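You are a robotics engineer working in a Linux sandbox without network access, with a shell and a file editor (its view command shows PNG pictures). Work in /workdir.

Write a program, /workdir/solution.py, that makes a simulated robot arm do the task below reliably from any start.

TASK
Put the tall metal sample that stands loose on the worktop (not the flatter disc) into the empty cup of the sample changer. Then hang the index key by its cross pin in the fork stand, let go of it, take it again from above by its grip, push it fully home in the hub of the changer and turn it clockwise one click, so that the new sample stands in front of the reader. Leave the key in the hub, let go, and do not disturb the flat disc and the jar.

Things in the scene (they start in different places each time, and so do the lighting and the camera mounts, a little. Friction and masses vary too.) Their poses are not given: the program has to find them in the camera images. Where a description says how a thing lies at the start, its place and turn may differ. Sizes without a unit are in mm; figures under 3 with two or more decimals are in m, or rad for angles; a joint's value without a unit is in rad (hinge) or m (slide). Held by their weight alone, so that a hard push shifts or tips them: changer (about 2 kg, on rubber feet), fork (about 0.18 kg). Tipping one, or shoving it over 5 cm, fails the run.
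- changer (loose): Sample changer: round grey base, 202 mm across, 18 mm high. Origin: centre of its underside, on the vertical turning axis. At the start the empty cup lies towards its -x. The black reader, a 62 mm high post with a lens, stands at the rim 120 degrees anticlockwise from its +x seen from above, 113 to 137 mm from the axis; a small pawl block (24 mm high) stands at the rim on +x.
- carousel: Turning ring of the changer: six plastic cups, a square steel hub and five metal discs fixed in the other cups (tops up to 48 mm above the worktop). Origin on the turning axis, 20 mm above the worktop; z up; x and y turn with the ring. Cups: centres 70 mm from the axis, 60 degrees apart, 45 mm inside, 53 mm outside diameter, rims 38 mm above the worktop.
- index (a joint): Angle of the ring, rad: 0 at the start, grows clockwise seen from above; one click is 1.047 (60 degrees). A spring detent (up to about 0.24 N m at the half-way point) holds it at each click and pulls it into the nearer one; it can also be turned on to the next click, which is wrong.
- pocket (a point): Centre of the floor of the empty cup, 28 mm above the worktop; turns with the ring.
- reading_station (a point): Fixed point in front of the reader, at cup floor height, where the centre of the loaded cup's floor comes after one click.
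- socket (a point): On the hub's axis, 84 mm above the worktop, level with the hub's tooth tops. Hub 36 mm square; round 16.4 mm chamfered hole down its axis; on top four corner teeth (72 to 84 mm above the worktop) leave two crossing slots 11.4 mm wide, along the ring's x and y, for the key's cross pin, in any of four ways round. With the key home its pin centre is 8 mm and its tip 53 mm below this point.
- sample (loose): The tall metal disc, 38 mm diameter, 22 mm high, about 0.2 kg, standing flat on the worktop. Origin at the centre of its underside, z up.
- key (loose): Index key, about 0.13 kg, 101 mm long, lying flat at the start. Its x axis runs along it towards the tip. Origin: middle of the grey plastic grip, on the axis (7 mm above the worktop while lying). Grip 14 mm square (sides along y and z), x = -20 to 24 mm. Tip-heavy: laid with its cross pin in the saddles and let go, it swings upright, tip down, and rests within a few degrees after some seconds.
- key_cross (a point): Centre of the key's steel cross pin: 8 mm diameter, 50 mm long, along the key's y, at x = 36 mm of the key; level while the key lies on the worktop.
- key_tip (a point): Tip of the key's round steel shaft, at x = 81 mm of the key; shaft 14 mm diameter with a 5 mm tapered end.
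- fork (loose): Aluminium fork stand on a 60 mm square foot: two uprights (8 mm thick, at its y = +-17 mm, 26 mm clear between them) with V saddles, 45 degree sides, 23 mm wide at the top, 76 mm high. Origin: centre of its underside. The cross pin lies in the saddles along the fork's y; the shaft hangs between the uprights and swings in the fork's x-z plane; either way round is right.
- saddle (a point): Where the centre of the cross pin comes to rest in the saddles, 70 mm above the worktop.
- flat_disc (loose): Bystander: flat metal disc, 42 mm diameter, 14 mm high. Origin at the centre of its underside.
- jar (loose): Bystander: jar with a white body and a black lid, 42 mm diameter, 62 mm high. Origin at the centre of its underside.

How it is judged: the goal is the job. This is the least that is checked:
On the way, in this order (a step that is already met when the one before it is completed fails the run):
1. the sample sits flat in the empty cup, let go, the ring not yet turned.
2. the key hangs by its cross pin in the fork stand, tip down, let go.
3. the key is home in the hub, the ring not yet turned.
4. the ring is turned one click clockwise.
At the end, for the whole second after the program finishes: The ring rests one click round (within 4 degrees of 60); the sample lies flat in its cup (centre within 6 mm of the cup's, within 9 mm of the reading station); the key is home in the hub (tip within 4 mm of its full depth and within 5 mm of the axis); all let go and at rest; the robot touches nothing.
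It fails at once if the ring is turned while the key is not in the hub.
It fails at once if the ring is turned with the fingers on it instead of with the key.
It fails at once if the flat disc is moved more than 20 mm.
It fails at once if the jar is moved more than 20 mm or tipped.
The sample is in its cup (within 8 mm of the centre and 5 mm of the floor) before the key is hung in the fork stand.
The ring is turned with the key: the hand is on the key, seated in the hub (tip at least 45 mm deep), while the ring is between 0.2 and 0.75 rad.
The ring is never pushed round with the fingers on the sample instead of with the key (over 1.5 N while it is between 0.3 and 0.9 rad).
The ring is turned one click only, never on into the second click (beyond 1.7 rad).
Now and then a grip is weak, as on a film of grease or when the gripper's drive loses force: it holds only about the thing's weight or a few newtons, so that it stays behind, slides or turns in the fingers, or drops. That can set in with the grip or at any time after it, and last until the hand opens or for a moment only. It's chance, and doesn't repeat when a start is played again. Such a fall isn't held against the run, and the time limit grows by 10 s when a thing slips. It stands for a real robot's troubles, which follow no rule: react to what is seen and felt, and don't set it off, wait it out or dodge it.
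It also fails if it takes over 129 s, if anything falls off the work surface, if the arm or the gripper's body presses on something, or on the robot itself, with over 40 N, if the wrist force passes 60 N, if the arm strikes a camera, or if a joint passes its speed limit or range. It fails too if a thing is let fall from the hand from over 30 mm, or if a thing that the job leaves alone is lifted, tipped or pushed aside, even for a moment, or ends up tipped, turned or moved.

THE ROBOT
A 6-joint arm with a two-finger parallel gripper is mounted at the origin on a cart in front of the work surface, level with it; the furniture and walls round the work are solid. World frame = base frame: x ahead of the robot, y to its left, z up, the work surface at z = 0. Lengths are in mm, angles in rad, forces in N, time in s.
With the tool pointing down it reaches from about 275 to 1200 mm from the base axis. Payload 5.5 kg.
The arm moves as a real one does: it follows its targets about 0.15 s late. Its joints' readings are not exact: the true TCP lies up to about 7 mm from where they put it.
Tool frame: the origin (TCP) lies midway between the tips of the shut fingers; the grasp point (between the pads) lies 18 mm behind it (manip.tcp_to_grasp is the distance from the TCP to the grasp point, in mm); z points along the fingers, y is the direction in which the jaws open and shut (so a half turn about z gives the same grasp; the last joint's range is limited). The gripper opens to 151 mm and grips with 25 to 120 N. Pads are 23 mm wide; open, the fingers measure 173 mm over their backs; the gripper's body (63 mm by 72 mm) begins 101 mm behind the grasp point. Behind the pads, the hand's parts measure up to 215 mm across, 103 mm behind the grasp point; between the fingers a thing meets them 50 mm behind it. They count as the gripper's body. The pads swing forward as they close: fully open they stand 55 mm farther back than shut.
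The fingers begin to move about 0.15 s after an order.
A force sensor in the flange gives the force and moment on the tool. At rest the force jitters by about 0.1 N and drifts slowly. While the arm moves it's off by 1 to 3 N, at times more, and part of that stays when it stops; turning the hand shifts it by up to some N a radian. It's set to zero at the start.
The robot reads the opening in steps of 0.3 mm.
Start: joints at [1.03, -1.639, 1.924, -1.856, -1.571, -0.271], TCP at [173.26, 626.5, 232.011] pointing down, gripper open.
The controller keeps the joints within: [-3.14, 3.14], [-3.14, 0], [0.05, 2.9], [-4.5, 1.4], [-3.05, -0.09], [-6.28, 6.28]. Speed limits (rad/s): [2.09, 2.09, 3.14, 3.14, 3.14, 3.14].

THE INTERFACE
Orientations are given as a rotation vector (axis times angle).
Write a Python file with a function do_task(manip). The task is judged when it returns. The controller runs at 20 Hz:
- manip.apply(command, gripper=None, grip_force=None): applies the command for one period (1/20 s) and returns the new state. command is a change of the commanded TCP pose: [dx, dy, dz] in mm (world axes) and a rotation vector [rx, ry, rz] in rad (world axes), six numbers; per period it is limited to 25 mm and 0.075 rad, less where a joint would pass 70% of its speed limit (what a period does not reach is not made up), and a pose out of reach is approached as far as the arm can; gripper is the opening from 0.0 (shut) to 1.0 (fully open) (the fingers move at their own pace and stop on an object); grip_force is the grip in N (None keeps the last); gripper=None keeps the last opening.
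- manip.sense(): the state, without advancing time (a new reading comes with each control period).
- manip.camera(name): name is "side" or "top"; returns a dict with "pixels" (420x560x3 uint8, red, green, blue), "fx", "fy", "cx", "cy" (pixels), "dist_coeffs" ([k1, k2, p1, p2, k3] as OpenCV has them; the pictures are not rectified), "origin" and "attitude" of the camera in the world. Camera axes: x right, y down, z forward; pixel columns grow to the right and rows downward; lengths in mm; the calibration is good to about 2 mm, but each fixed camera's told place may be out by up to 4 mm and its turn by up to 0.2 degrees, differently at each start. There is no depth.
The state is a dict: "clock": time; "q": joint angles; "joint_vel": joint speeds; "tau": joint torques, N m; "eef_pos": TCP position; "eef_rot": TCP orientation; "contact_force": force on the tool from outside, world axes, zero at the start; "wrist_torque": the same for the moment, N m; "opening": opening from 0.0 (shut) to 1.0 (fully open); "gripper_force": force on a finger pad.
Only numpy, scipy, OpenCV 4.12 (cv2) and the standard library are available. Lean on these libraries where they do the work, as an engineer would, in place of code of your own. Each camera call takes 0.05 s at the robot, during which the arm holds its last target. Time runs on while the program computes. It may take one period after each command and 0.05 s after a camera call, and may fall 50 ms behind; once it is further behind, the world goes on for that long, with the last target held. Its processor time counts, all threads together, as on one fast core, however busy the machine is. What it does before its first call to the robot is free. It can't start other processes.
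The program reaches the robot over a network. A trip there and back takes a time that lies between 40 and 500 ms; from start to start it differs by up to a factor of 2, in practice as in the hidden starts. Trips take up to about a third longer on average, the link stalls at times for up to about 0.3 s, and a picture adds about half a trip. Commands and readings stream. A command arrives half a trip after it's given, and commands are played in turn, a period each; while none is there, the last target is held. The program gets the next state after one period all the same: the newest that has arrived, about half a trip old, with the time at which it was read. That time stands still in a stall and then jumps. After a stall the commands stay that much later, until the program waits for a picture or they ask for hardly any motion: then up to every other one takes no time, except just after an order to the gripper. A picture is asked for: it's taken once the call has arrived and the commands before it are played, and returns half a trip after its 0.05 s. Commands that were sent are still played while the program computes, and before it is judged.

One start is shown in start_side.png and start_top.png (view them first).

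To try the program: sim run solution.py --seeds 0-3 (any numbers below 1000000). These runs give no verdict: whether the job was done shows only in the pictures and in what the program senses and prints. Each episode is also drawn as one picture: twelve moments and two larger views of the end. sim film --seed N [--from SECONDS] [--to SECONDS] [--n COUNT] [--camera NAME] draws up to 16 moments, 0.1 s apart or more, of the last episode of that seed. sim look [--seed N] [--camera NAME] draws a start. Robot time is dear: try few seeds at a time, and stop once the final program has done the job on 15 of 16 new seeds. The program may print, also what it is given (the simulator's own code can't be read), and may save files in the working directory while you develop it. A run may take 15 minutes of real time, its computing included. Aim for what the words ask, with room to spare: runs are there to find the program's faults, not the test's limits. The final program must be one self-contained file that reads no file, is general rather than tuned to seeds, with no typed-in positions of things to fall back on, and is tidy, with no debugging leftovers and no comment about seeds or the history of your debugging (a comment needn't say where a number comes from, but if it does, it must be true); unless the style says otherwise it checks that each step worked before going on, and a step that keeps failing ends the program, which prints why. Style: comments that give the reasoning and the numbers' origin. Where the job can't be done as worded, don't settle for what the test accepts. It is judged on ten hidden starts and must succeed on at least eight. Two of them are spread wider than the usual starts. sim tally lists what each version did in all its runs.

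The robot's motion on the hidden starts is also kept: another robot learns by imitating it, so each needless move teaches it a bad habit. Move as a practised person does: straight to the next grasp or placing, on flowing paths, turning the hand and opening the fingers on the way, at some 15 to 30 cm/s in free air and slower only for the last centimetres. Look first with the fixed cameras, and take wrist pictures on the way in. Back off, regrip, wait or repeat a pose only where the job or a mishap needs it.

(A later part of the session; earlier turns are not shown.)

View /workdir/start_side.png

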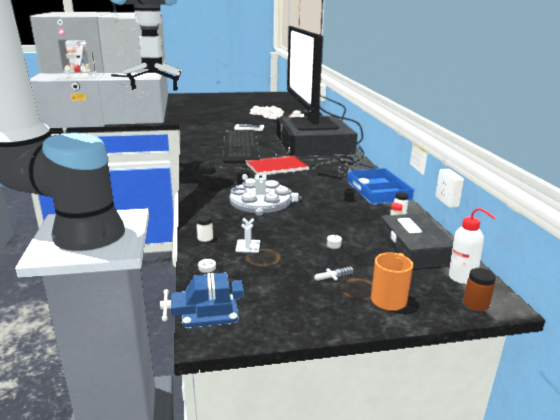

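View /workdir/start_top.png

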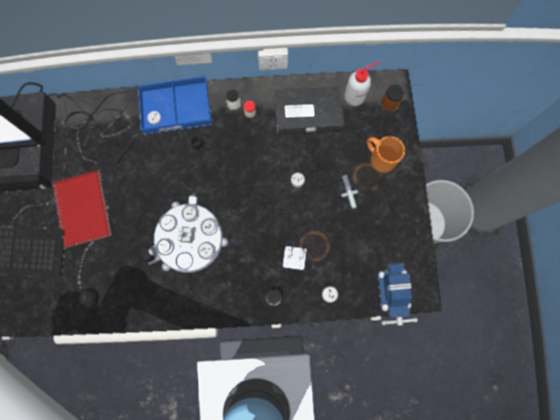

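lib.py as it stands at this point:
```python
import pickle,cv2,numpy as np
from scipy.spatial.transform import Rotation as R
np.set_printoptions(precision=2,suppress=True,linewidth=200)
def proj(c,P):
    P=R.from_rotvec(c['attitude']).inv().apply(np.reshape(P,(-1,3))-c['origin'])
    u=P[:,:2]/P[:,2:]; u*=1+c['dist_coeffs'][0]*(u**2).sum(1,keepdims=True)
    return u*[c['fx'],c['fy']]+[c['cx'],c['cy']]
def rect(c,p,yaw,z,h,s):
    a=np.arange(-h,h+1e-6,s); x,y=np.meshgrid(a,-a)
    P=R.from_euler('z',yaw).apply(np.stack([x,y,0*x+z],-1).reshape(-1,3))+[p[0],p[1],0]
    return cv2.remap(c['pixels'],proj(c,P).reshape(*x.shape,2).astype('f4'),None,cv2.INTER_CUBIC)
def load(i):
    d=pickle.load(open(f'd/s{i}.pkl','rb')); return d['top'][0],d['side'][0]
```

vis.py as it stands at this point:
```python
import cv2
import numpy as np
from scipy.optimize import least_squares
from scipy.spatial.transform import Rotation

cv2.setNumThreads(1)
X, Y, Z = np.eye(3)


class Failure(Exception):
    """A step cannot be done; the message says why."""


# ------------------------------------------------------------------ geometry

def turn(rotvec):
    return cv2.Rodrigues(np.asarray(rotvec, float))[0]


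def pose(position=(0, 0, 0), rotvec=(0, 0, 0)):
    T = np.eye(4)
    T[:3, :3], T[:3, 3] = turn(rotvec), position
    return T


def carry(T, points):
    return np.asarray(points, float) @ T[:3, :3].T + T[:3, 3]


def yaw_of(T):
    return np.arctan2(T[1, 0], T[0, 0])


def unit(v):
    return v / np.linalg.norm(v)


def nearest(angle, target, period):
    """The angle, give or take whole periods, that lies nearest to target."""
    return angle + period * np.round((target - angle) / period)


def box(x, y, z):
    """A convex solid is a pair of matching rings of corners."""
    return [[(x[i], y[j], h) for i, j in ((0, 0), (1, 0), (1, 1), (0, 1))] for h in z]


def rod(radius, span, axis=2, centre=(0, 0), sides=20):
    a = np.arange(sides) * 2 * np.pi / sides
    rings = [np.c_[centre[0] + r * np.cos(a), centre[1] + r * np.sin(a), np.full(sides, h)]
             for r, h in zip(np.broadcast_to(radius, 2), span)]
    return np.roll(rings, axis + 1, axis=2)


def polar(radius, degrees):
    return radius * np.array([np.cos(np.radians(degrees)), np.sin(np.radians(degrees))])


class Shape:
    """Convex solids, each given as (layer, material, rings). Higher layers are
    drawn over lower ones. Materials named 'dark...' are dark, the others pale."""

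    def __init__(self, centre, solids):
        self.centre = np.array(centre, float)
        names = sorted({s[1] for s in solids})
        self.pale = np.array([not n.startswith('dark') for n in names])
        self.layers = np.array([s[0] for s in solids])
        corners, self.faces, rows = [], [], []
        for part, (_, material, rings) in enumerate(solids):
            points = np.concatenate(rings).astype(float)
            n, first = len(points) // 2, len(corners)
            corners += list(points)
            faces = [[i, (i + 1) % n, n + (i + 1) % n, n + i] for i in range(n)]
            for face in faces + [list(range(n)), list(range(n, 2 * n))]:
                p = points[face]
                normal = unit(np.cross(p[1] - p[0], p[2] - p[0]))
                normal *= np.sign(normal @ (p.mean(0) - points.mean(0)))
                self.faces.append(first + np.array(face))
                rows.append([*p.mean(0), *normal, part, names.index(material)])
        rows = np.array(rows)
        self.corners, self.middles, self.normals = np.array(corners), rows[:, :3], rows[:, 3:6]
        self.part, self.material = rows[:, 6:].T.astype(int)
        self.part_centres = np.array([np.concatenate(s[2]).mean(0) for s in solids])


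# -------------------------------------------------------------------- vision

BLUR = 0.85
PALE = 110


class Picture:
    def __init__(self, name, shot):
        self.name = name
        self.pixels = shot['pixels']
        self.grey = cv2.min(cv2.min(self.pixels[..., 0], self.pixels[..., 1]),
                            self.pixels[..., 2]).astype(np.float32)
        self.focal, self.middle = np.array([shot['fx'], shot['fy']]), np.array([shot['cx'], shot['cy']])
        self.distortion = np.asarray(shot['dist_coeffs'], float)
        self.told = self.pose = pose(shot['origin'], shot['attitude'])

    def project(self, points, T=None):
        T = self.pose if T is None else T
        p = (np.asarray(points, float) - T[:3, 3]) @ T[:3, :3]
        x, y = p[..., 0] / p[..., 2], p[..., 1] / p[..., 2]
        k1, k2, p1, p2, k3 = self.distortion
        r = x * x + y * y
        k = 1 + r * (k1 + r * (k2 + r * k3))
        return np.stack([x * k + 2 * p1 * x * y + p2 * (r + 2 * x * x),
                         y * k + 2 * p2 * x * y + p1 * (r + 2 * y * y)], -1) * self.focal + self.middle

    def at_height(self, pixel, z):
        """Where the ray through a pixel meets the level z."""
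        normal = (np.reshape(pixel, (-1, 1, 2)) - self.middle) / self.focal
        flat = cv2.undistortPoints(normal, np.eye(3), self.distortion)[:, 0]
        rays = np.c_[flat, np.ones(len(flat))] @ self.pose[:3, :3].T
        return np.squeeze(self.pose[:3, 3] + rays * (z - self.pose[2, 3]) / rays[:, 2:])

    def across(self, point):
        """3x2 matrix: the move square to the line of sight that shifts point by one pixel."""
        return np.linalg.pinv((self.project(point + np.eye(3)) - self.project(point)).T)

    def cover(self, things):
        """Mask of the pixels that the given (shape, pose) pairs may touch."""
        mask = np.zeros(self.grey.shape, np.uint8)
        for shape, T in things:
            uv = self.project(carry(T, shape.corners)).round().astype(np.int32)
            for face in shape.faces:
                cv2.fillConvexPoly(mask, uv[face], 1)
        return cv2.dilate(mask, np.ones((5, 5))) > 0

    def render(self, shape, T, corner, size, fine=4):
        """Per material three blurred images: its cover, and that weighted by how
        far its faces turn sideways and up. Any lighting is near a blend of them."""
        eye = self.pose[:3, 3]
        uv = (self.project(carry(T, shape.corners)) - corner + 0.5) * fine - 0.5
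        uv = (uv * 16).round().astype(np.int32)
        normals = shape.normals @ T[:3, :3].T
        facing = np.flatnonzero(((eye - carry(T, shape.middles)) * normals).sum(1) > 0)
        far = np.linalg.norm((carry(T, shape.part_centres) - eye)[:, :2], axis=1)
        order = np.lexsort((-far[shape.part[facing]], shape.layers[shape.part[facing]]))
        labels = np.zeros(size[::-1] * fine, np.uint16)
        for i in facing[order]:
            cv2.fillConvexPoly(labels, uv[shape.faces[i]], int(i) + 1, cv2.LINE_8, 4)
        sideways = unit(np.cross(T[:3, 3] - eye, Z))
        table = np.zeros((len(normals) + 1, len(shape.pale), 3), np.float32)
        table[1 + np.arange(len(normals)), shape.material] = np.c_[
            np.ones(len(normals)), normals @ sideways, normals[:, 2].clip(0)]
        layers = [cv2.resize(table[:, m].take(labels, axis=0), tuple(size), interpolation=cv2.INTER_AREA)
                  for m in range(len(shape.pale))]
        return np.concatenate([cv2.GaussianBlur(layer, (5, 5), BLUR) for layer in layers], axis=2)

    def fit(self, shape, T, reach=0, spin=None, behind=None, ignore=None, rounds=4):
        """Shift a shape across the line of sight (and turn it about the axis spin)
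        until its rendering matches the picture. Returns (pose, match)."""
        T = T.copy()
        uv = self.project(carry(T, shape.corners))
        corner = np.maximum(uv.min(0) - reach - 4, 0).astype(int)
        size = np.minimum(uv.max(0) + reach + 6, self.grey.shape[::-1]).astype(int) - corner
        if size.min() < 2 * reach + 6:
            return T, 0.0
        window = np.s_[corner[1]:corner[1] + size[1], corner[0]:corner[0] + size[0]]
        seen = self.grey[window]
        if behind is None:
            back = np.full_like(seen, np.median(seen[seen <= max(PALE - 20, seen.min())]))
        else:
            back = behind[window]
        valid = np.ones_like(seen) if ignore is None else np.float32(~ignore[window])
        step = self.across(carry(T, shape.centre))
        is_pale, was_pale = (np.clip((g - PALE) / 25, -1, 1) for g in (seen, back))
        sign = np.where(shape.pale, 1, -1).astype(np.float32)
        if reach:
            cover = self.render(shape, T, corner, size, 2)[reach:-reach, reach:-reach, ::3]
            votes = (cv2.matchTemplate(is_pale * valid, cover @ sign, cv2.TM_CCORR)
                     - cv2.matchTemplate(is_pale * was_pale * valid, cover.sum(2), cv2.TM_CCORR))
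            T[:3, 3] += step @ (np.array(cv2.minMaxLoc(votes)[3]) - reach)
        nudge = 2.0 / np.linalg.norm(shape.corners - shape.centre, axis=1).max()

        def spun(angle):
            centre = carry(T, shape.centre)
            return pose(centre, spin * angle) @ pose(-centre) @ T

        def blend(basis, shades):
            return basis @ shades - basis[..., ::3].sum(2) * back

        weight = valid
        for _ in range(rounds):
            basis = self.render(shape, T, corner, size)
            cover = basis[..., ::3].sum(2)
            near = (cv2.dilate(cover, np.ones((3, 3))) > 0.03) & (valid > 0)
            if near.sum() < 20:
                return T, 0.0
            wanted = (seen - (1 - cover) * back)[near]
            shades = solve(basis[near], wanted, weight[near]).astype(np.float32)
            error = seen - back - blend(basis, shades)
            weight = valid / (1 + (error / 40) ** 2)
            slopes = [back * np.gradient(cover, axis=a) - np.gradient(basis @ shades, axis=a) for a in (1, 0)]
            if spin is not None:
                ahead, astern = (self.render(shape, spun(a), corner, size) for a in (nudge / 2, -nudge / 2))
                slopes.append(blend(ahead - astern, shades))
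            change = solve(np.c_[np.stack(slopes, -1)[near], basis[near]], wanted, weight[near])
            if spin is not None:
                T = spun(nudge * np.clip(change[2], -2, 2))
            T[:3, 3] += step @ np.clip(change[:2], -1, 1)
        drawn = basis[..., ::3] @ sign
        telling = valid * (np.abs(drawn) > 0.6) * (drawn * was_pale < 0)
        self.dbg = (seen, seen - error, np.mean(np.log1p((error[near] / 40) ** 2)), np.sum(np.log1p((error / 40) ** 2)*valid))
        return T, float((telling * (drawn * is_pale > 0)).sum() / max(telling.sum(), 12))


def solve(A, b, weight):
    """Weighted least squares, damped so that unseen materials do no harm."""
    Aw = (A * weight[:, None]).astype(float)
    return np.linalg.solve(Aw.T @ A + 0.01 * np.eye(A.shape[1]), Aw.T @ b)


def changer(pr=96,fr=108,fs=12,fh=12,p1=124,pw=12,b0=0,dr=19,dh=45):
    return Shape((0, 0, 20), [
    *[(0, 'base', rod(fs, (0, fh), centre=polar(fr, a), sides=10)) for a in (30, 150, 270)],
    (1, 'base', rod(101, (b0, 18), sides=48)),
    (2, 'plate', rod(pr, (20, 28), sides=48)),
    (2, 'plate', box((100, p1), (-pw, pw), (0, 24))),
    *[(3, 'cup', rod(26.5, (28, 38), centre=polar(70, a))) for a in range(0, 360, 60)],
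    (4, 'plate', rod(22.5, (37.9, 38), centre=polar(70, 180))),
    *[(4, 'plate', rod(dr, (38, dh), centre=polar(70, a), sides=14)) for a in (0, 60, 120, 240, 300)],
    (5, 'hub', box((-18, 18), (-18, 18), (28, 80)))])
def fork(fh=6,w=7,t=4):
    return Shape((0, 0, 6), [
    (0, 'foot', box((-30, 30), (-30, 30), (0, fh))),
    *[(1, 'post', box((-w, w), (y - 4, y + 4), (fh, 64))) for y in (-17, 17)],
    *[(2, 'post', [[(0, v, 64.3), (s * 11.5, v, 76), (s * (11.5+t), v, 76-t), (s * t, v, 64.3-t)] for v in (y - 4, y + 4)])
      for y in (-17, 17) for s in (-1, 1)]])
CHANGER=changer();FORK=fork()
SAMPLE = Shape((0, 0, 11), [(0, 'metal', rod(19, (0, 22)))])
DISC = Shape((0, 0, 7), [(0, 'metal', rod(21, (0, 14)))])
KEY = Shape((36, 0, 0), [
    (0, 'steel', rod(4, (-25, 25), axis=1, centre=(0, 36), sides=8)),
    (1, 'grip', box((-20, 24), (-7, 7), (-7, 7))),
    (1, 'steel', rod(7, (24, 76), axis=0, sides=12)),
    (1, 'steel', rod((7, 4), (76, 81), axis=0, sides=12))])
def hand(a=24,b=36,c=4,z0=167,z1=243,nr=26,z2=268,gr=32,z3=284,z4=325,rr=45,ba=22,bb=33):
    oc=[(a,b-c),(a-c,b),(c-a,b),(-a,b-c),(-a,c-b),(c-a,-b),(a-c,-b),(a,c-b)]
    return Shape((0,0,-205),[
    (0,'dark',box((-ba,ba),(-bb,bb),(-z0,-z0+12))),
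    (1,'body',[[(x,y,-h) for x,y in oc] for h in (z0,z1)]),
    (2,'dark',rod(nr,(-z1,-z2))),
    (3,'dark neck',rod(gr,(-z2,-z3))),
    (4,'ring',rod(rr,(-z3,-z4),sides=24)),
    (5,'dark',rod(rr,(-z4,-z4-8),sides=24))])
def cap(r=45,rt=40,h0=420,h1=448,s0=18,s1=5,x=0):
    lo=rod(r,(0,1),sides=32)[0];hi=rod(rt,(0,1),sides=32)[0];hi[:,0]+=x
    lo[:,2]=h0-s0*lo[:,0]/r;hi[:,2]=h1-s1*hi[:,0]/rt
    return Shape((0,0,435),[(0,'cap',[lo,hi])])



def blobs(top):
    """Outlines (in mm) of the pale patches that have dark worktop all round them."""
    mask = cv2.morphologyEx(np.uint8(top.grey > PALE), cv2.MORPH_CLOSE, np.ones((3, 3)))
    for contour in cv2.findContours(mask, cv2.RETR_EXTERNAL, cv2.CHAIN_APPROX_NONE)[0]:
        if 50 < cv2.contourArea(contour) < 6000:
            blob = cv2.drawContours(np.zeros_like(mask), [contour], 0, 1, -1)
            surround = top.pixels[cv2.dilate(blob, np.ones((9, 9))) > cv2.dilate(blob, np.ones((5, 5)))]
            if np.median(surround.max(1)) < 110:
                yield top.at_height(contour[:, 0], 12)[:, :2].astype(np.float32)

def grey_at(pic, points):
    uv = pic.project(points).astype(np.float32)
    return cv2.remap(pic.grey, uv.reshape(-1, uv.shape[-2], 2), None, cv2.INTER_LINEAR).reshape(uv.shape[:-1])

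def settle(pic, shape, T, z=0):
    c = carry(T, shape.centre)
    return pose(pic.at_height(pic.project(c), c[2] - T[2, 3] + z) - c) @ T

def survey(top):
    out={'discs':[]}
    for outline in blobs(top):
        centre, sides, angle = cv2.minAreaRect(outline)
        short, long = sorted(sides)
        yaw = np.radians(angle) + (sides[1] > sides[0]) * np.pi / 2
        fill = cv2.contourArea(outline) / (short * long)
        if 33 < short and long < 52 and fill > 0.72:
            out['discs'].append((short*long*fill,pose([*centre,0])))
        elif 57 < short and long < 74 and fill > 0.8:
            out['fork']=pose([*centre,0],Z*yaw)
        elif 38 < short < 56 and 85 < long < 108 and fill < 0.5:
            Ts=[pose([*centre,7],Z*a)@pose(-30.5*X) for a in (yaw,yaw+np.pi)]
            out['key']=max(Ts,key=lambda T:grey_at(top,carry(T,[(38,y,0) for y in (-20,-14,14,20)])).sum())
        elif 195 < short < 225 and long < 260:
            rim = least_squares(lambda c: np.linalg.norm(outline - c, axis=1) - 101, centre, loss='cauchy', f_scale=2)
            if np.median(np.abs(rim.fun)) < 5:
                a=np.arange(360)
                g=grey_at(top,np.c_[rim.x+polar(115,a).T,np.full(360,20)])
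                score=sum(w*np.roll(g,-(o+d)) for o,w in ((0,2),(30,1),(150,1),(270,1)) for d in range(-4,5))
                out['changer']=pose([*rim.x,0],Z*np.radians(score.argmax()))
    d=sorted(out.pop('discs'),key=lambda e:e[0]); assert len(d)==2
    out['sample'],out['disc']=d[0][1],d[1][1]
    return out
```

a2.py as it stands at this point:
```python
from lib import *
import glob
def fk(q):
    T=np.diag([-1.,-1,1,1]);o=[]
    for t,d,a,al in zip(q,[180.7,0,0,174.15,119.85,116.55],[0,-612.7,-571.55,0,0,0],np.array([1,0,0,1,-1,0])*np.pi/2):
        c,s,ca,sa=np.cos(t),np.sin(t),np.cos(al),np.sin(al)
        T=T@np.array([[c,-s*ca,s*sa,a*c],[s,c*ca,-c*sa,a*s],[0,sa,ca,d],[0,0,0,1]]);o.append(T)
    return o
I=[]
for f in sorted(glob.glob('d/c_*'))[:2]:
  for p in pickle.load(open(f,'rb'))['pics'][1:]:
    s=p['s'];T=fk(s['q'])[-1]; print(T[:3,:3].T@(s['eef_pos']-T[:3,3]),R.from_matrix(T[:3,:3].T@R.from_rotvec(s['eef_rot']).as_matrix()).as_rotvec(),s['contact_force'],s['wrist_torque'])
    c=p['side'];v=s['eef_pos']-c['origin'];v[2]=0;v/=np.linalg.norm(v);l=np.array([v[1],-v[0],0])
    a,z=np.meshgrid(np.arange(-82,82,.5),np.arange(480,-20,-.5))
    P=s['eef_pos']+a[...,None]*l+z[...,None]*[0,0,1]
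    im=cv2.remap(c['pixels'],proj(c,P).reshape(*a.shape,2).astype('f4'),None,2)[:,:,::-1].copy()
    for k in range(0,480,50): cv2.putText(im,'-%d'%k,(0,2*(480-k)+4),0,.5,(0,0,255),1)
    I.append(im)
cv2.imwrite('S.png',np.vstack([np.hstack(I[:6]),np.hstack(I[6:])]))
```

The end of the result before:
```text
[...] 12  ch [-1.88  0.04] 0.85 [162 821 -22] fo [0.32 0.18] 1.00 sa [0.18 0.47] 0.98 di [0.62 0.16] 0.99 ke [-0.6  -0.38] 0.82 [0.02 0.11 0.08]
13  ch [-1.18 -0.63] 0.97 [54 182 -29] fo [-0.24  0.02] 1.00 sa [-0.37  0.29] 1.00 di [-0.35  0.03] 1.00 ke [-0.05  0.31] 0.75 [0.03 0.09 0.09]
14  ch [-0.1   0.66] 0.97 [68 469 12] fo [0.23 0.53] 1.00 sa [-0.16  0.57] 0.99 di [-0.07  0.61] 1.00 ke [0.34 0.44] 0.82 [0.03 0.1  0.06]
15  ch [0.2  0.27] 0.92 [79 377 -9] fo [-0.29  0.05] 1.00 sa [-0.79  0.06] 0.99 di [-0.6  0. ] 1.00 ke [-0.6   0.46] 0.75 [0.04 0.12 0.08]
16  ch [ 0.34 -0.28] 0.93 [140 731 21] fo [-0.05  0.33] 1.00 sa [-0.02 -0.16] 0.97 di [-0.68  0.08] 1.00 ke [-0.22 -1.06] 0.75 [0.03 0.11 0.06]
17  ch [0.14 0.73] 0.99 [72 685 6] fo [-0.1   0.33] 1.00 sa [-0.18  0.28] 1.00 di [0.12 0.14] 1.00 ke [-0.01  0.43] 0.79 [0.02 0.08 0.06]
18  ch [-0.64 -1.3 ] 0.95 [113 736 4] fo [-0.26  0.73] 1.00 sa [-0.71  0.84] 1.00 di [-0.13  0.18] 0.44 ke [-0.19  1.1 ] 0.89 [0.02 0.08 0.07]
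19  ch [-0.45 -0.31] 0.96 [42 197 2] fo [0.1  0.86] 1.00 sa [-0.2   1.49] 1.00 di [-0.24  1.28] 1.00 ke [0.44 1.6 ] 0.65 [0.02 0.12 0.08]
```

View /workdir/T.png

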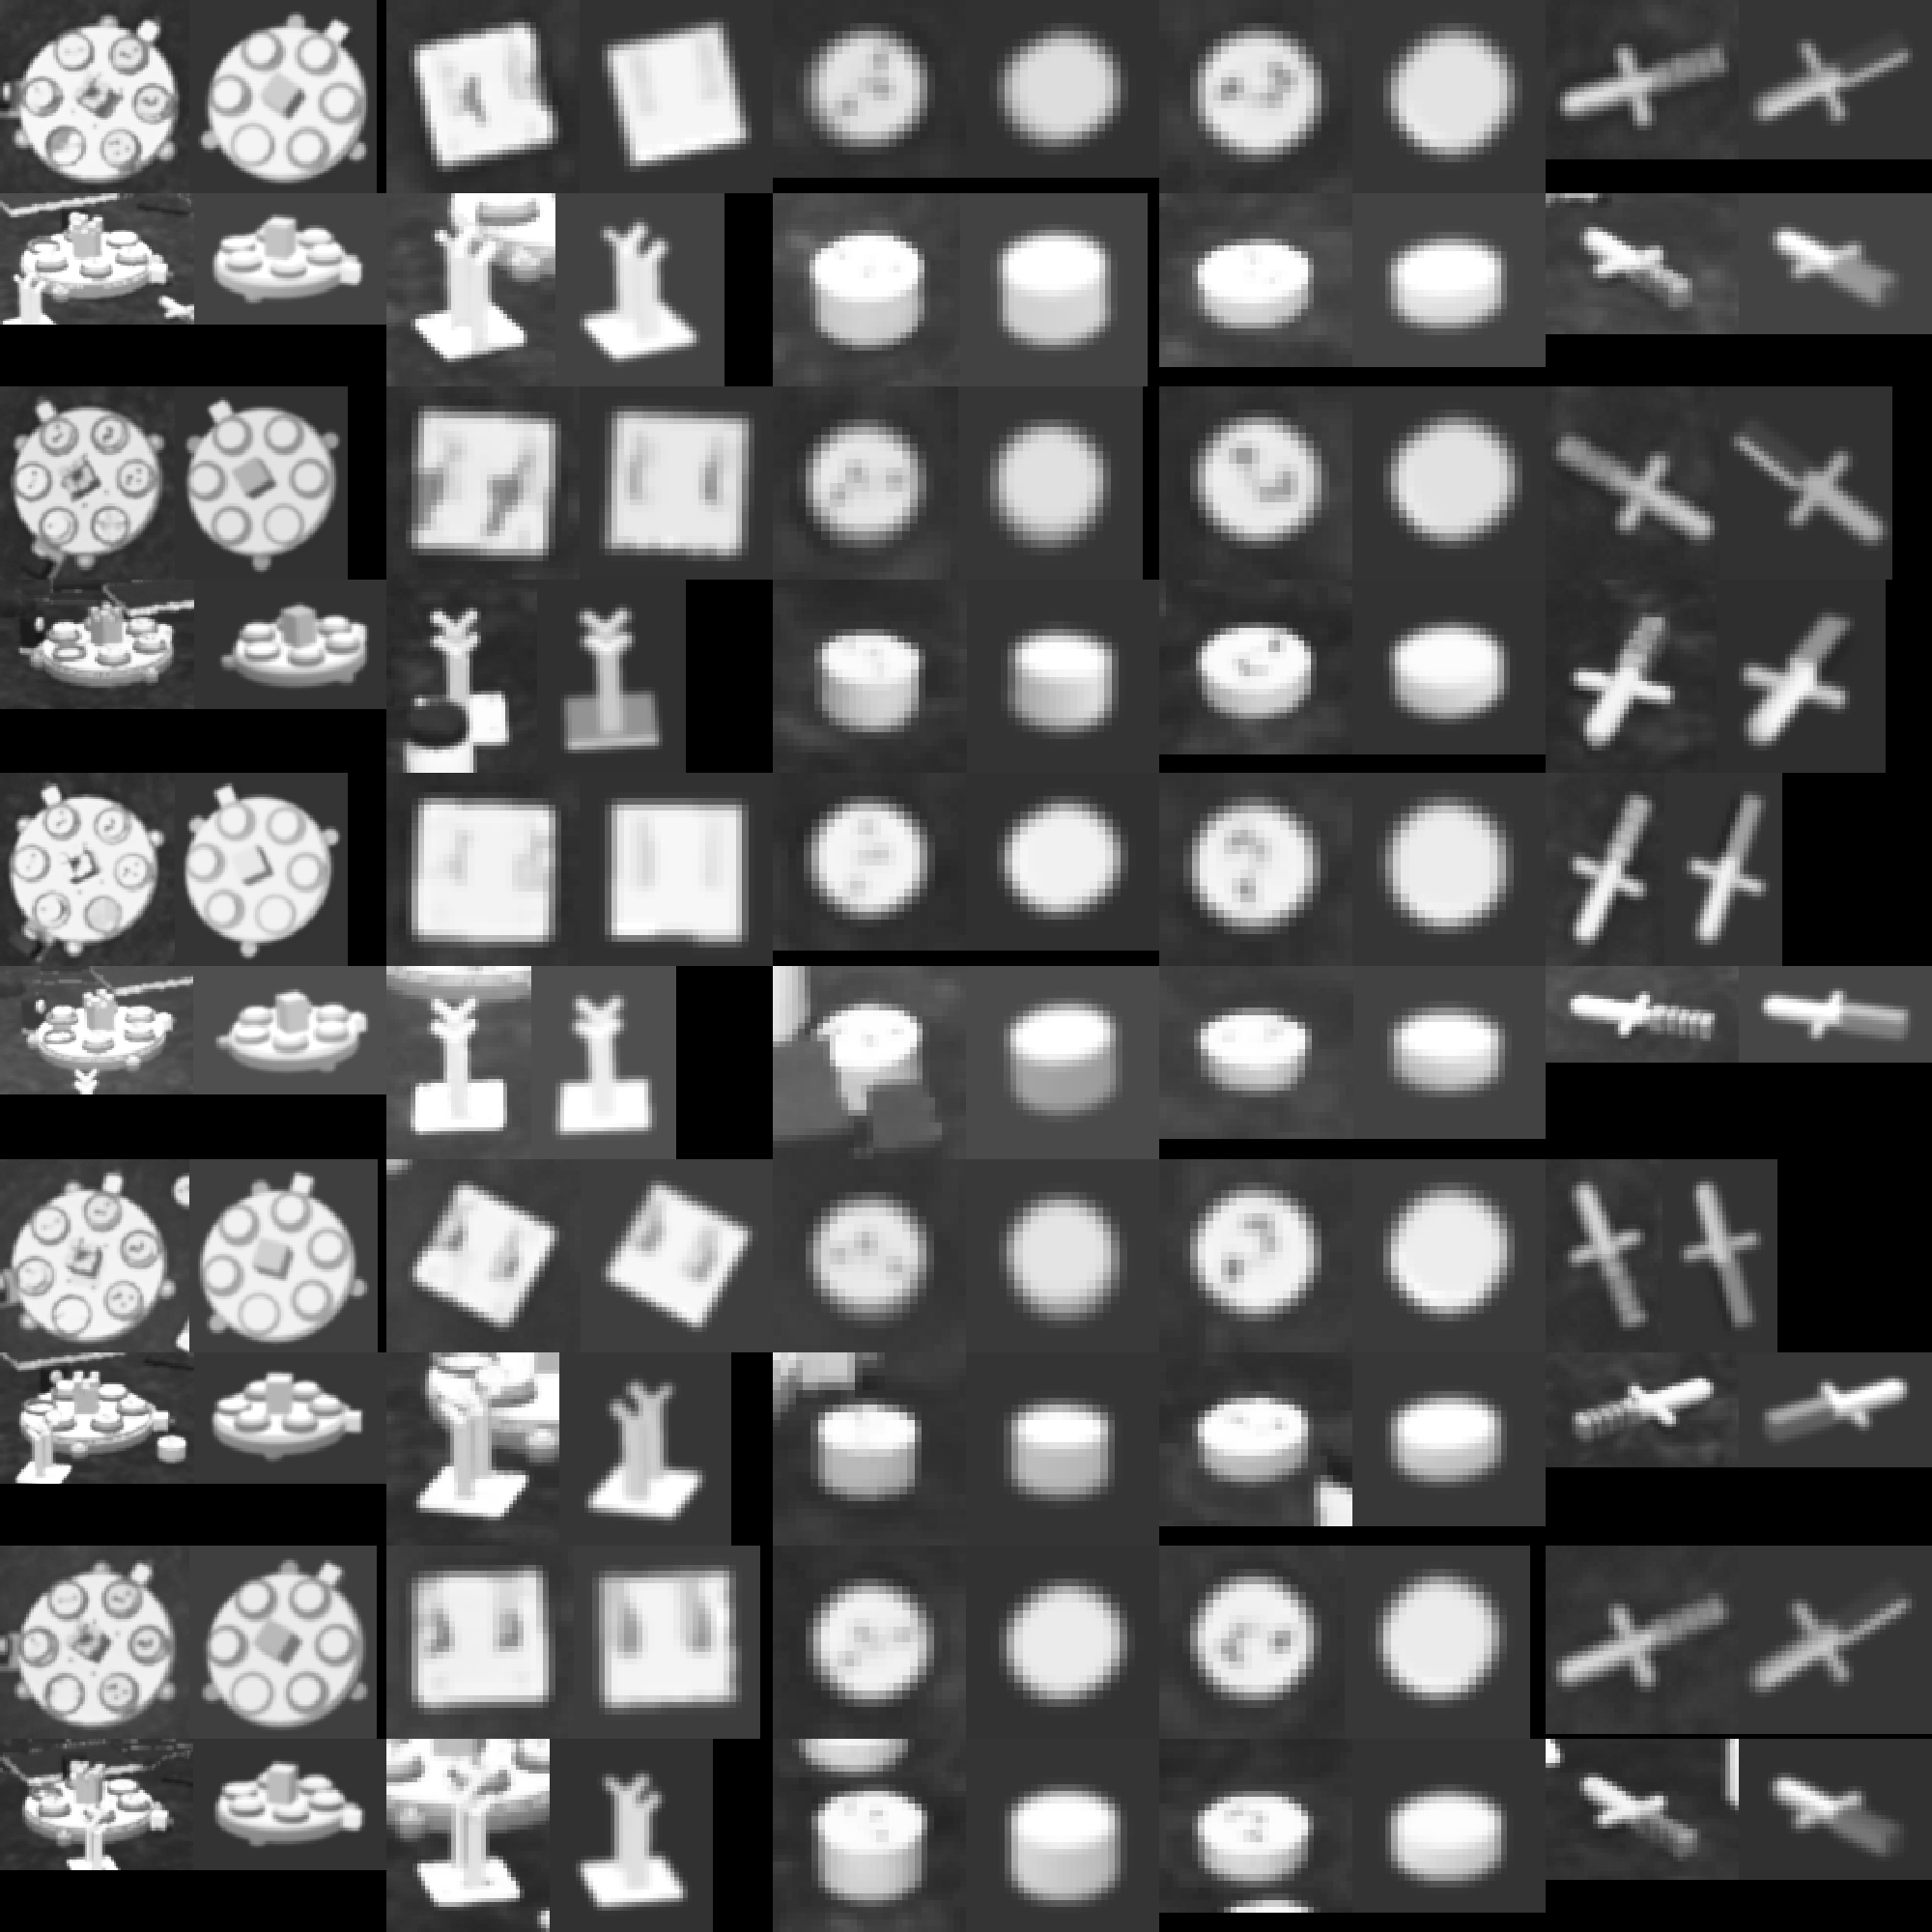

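```bash
cd /workdir; python3 - <<'E'
s=open('vis.py').read()
a=s.index('def solve');b=s.index('def changer')
s=s[:a]+'''def solve(A, b, weight, pale):
    """Weighted least squares; the last columns are the shades, three per material."""
    free = np.zeros(A.shape[1] - 3 * len(pale))
    usual = np.r_[free, np.where(pale[:, None], (150, 0, 70), (30, 0, 0)).ravel()]
    firmness = np.r_[free + 1, np.tile((0.3, 3, 1), len(pale))]
    Aw = (A * weight[:, None]).astype(float)
    return np.linalg.solve(Aw.T @ A + np.diag(firmness), Aw.T @ b + firmness * usual)


'''+s[b:]
s=s.replace("wanted, weight[near])","wanted, weight[near], shape.pale)")
s=s.replace("elif 38 < short < 56 and 85 < long < 108 and fill < 0.5:\n","""elif 38 < short < 56 and 85 < long < 108 and fill < 0.5:
            m = cv2.moments(outline)
            yaw = np.arctan2(2 * m['mu11'], m['mu20'] - m['mu02']) / 2
            centre = m['m10'] / m['m00'], m['m01'] / m['m00']
""").replace("pose(-30.5*X)","pose(-33*X)")
s=s.replace("(5, 5), BLUR)","(5, 5), BLUR[self.name])").replace("BLUR = 0.85","BLUR = {'top':.85,'side':.75}")
s=s.replace("dr=19,dh=45):","dr=19,dh=45,ph=28,er=22.5,ez=38,r0=101):").replace("rod(pr, (20, 28)","rod(pr, (20, ph)").replace("rod(22.5, (37.9, 38)","rod(er, (ez-.1, ez)").replace("rod(101, (b0","rod(r0, (b0")
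s=s.replace("(5, 'hub', box((-18, 18), (-18, 18), (28, 80)))])","(5, 'hub', box((-18, 18), (-18, 18), (28, 72))),\n *[(6,'hub',box((5.7*i,18*i),(5.7*j,18*j),(72,84))) for i in (-1,1) for j in (-1,1)]])")
s+='''
def fk(q):
    T=np.diag([-1.,-1,1,1]);o=[T]
    for t,d,a,al in zip(q,[180.7,0,0,174.15,119.85,116.55],[0,-612.7,-571.55,0,0,0],np.array([1,0,0,1,-1,0])*np.pi/2):
        T=T@pose(d*Z,t*Z)@pose(a*X,al*X);o.append(T)
    return o
def tool(s): return pose(s['eef_pos'],s['eef_rot'])
def capframe(s):
    T=tool(s); return T@pose(rotvec=Z*(-s['q'][5]))@pose(rotvec=X*np.pi)
'''
open('vis.py','w').write(s)
E
OMP_NUM_THREADS=1 python3 a3.py
cat > a4.py <<'E'
from lib import *
import vis,glob,sys,inspect
from vis import *
from scipy.optimize import minimize
which=sys.argv[1]; J=[]
if which in('changer','fork'):
    ALL=pickle.load(open('d/all.pkl','rb'));SH=dict(changer=CHANGER,fork=FORK,sample=SAMPLE,disc=DISC,key=KEY)
    for i in (1,4,5,6,8,15,16,17):
        t,s=load(i);top=Picture('top',t);side=Picture('side',s);T,U,side.pose=ALL[i,which]
        J+=[[top,T,{}],[side,U,dict(ignore=side.cover([(SH[k],ALL[i,k][0]) for k in SH if k!=which]))]]
        if which=='changer': side.pose=side.told
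else:
  for f in sorted(glob.glob('d/c_*')):
    P=pickle.load(open(f,'rb'))['pics'];n='side' if which=='hand' else 'top'
    for p in P[1:]: J.append([Picture(n,p[n]),tool(p['s']) if which=='hand' else capframe(p['s']),dict(behind=Picture(n,P[0][n]).grey)])
  print(capframe(p['s']),p['s']['q'])
F=getattr(vis,which);P={k:float(v.default) for k,v in inspect.signature(F).parameters.items()}
for j in J: j[1],m=j[0].fit(F(),j[1],reach=6,**j[2])
def cost(P,keep=False):
    S=F(**P);c=0
    for j in J:
        U,m=j[0].fit(S,j[1],rounds=2,**j[2]);d=j[0].dbg;c+=np.log1p(((d[0]-d[1])/40)**2)[~j[2]['ignore'][j[0].win] if 'ignore' in j[2] else np.s_[:]].sum()
        if keep:j[1]=U
    return c
# fixed windows so that costs compare
for j in J:
    uv=j[0].project(carry(j[1],F().corners)); j[0].fixed=np.array([uv.min(0)-2,uv.max(0)+2])
best=cost(P,True);print(best)
for step in (2,2,1,1,.5):
    for k in P:
        if k in('r0',):continue
        for sg in (1,-1):
            ok=False
            while True:
                Q=dict(P);Q[k]+=sg*step
                try:c=cost(Q)
                except Exception: break
                if c<best-.3: P=Q;best=cost(P,True);ok=True
                else:break
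            if ok:break
    print(which,round(best),P,flush=True)
for b in (.6,.7,.8,.9,1.0):
    for n in BLUR:
        o=BLUR[n];BLUR[n]=b;print(n,b,round(cost(P)),end='; ');BLUR[n]=o
cost(P)
I=[cv2.resize(np.hstack(j[0].dbg[:2]).clip(0,255).astype('u1'),(330,220)) for j in J[:12]]
cv2.imwrite(which+'.png',np.vstack([np.hstack(I[:6]),np.hstack(I[6:])]))
E
python3 - <<'E'
s=open('vis.py').read()
s=s.replace("        corner = np.maximum(uv.min(0)","        uv=getattr(self,'fixed',uv)\n        corner = np.maximum(uv.min(0)").replace("        seen = self.grey[window]\n","        seen = self.grey[window]; self.win=window\n")
open('vis.py','w').write(s)
E
export OMP_NUM_THREADS=1; for w in changer fork hand cap; do python3 a4.py $w > $w.txt 2>&1 & done; wait; tail -n 12 changer.txt fork.txt hand.txt cap.txt
python3 -c "
import cv2,numpy as np
cv2.imwrite('T.png',np.vstack([cv2.imread(w+'.png') for w in ('changer','fork','hand','cap')]))"
```

View /workdir/T.png

```text
0  ch [-1.43 -0.19] 1.00 [55 420 13] fo [0.36 0.23] 1.00 sa [ 0.29 -0.05] 1.00 di [0.11 0.06] 1.00 ke [0.02 0.44] 0.83 [0.04 0.12 0.09]
1  ch [0.21 0.26] 0.95 [70 555 -20] fo [0.33 0.37] 1.00 sa [-0.29  0.26] 1.00 di [-0.08 -0.61] 1.00 ke [ 0.04 -0.03] 0.88 [0.03 0.11 0.08]
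2  ch [-1.54 -1.5 ] 0.99 [237 64 -24] fo [0.14 0.56] 1.00 sa [-0.24  0.28] 1.00 di [0.7  0.86] 1.00 ke [0.23 0.67] 0.88 [0.03 0.11 0.07]
3  ch [1.93 0.66] 0.95 [914 1342 -5] fo [0.13 0.57] 0.70 sa [-0.03  0.48] 1.00 di [-0.27  0.48] 1.00 ke [0.28 0.63] 0.90 [0.03 0.11 0.07]
4  ch [ 0.42 -0.48] 0.97 [51 518 -18] fo [0.29 0.57] 1.00 sa [-0.05  0.49] 1.00 di [0.83 1.01] 0.99 ke [0.97 1.05] 0.74 [0.03 0.1  0.08]
5  ch [-0.71 -1.54] 0.87 [574 91 -26] fo [0.01 0.59] 0.98 sa [0.51 1.21] 0.96 di [0.11 0.9 ] 0.98 ke [0.45 0.88] 0.77 [0.03 0.11 0.09]
6  ch [ 0.67 -1.05] 0.96 [102 798 -10] fo [-0.18  0.17] 1.00 sa [-0.56  0.05] 1.00 di [-1.69 -3.3 ] 0.21 ke [-0.68 -0.04] 0.83 [0.02 0.12 0.08]
7  ch [-1.32 -0.53] 0.88 [615 141 19] fo [0.01 0.48] 1.00 sa [-0.52  0.23] 0.97 di [-0.76  0.43] 0.98 ke [-0.19  0.38] 0.86 [0.02 0.12 0.09]
8  ch [0.76 0.61] 0.98 [68 612 -8] fo [ 0.31 -0.02] 1.00 sa [ 0.17 -0.49] 0.82 di [-0.13  0.05] 1.00 ke [ 0.12 -0.06] 0.91 [0.03 0.12 0.09]
9  ch [-3.54 -0.57] 0.95 [124 593 24] fo [0.85 0.62] 1.00 sa [0.01 0.31] 1.00 di [0.75 0.53] 1.00 ke [0.66 0.47] 0.90 [0.03 0.15 0.1 ]
10  ch [-0.75 -1.27] 0.95 [436 632 19] fo [0.07 0.22] 1.00 sa [-0.12  0.33] 1.00 di [0.08 0.36] 1.00 ke [0.01 0.18] 0.89 [0.04 0.12 0.09]
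11  ch [ 1.29 -1.5 ] 0.97 [1369 751 -22] fo [-0.16  0.35] 0.78 sa [-0.17  0.12] 1.00 di [0.39 0.49] 1.00 ke [0.48 0.27] 0.84 [0.04 0.13 0.08]
12  ch [-1.86  0.15] 0.85 [153 768 -23] fo [ 0.68 -0.03] 1.00 sa [0.31 0.3 ] 0.97 di [0.79 0.09] 0.99 ke [ 0.44 -0.16] 0.89 [0.02 0.11 0.1 ]
13  ch [-1.14 -0.54] 0.96 [47 189 -29] fo [ 0.04 -0.02] 1.00 sa [-0.4   0.18] 1.00 di [-0.12 -0.05] 1.00 ke [-0.03  0.12] 0.74 [0.06 0.13 0.11]
14  ch [0.02 0.88] 0.97 [60 464 12] fo [0.25 0.31] 1.00 sa [-0.28  0.33] 0.99 di [-0.17  0.32] 1.00 ke [0.25 0.25] 0.95 [0.03 0.13 0.09]
15  ch [0.2  0.36] 0.91 [67 372 -9] fo [-0.11  0.04] 1.00 sa [-0.66  0.01] 0.99 di [-0.43 -0.06] 1.00 ke [-0.22  0.12] 0.77 [0.02 0.12 0.08]
16  ch [ 0.33 -0.19] 0.93 [131 748 21] fo [0.29 0.11] 0.99 sa [ 0.05 -0.2 ] 0.97 di [-0.43 -0.07] 1.00 ke [0.08 0.09] 0.74 [0.03 0.12 0.09]
17  ch [0.09 0.82] 0.99 [59 703 6] fo [0.1  0.26] 1.00 sa [-0.04  0.14] 1.00 di [0.19 0.03] 1.00 ke [ 2.18 -0.36] 0.74 [0.03 0.13 0.08]
18  ch [-0.65 -1.15] 0.95 [106 766 4] fo [-0.22  0.53] 1.00 sa [-0.62  0.66] 1.00 di [-0.03  0.13] 0.44 ke [-0.11  0.89] 0.92 [0.02 0.11 0.08]
19  ch [-0.4  -0.16] 0.96 [34 196 1] fo [0.12 0.74] 1.00 sa [-0.22  1.33] 1.00 di [-0.08  1.07] 0.99 ke [0.15 0.96] 0.69 [0.03 0.11 0.09]
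==> changer.txt <==
14792.3125
changer 13323 {'pr': 98.0, 'fr': 106.0, 'fs': 12.0, 'fh': 14.0, 'p1': 124.0, 'pw': 10.0, 'b0': 4.0, 'dr': 19.0, 'dh': 43.0, 'ph': 28.0, 'er': 18.5, 'ez': 32.0, 'r0': 101.0}
changer 13309 {'pr': 98.0, 'fr': 106.0, 'fs': 12.0, 'fh': 14.0, 'p1': 124.0, 'pw': 10.0, 'b0': 4.0, 'dr': 19.0, 'dh': 43.0, 'ph': 28.0, 'er': 16.5, 'ez': 30.0, 'r0': 101.0}
changer 13246 {'pr': 97.0, 'fr': 105.0, 'fs': 12.0, 'fh': 14.0, 'p1': 124.0, 'pw': 10.0, 'b0': 3.0, 'dr': 18.0, 'dh': 43.0, 'ph': 27.0, 'er': 16.5, 'ez': 30.0, 'r0': 101.0}
changer 13241 {'pr': 97.0, 'fr': 105.0, 'fs': 12.0, 'fh': 14.0, 'p1': 124.0, 'pw': 11.0, 'b0': 3.0, 'dr': 18.0, 'dh': 43.0, 'ph': 27.0, 'er': 16.5, 'ez': 31.0, 'r0': 101.0}
changer 13166 {'pr': 97.5, 'fr': 105.5, 'fs': 12.0, 'fh': 14.5, 'p1': 124.0, 'pw': 10.5, 'b0': 3.0, 'dr': 18.5, 'dh': 43.0, 'ph': 27.5, 'er': 16.5, 'ez': 30.5, 'r0': 101.0}
top 0.6 13430; side 0.6 13197; top 0.7 13221; side 0.7 13158; top 0.8 13153; side 0.8 13179; top 0.9 13194; side 0.9 13244; top 1.0 13277; side 1.0 13329; 
==> fork.txt <==
1371.5922
fork 1372 {'fh': 6.0, 'w': 7.0, 't': 4.0}
fork 1372 {'fh': 6.0, 'w': 7.0, 't': 4.0}
fork 1372 {'fh': 6.0, 'w': 7.0, 't': 4.0}
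fork 1372 {'fh': 6.0, 'w': 7.0, 't': 4.0}
fork 1354 {'fh': 6.0, 'w': 6.5, 't': 4.0}
top 0.6 1424; side 0.6 1269; top 0.7 1367; side 0.7 1317; top 0.8 1350; side 0.8 1400; top 0.9 1365; side 0.9 1506; top 1.0 1399; side 1.0 1621; 
==> hand.txt <==
  return v / np.linalg.norm(v)
[[   0.85    0.52   -0.    760.01]
 [  -0.52    0.85    0.   -260.  ]
 [   0.      0.      1.      7.01]
 [   0.      0.      0.      1.  ]] [-0.55 -1.22  1.88 -2.23 -1.57 -1.83]
39775.562
hand 34268 {'a': 20.0, 'b': 34.0, 'c': 2.0, 'z0': 167.0, 'z1': 241.0, 'nr': 26.0, 'z2': 274.0, 'gr': 30.0, 'z3': 284.0, 'z4': 325.0, 'rr': 45.0, 'ba': 22.0, 'bb': 35.0}
hand 34212 {'a': 20.0, 'b': 34.0, 'c': 2.0, 'z0': 167.0, 'z1': 241.0, 'nr': 28.0, 'z2': 274.0, 'gr': 30.0, 'z3': 284.0, 'z4': 325.0, 'rr': 45.0, 'ba': 20.0, 'bb': 35.0}
hand 34021 {'a': 20.0, 'b': 34.0, 'c': 2.0, 'z0': 167.0, 'z1': 241.0, 'nr': 27.0, 'z2': 274.0, 'gr': 30.0, 'z3': 284.0, 'z4': 325.0, 'rr': 44.0, 'ba': 20.0, 'bb': 36.0}
hand 33972 {'a': 20.0, 'b': 34.0, 'c': 2.0, 'z0': 168.0, 'z1': 241.0, 'nr': 27.0, 'z2': 274.0, 'gr': 30.0, 'z3': 284.0, 'z4': 325.0, 'rr': 44.0, 'ba': 22.0, 'bb': 37.0}
hand 33922 {'a': 20.0, 'b': 34.0, 'c': 2.0, 'z0': 167.5, 'z1': 241.0, 'nr': 27.0, 'z2': 274.0, 'gr': 30.0, 'z3': 283.5, 'z4': 325.0, 'rr': 44.0, 'ba': 22.0, 'bb': 37.0}
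top 0.6 33923; side 0.6 34290; top 0.7 33923; side 0.7 33992; top 0.8 33923; side 0.8 33902; top 0.9 33923; side 0.9 33939; top 1.0 33923; side 1.0 34077; 
==> cap.txt <==
[[   0.85    0.52   -0.    760.01]
 [  -0.52    0.85    0.   -260.  ]
 [   0.      0.      1.      7.01]
 [   0.      0.      0.      1.  ]] [-0.55 -1.22  1.88 -2.23 -1.57 -1.83]
13605.915
cap 9315 {'r': 51.0, 'rt': 44.0, 'h0': 422.0, 'h1': 452.0, 's0': 20.0, 's1': 7.0, 'x': 2.0}
cap 7417 {'r': 53.0, 'rt': 44.0, 'h0': 336.0, 'h1': 452.0, 's0': 20.0, 's1': 7.0, 'x': 2.0}
cap 6780 {'r': 56.0, 'rt': 44.0, 'h0': 337.0, 'h1': 442.0, 's0': 22.0, 's1': 6.0, 'x': 14.0}
cap 6639 {'r': 57.0, 'rt': 44.0, 'h0': 337.0, 'h1': 442.0, 's0': 44.0, 's1': 5.0, 'x': 14.0}
cap 6622 {'r': 56.0, 'rt': 44.0, 'h0': 337.5, 'h1': 442.0, 's0': 44.5, 's1': 5.5, 'x': 14.0}
top 0.6 7542; side 0.6 6627; top 0.7 7117; side 0.7 6627; top 0.8 6775; side 0.8 6627; top 0.9 6494; side 0.9 6627; top 1.0 6272; side 1.0 6627;
```

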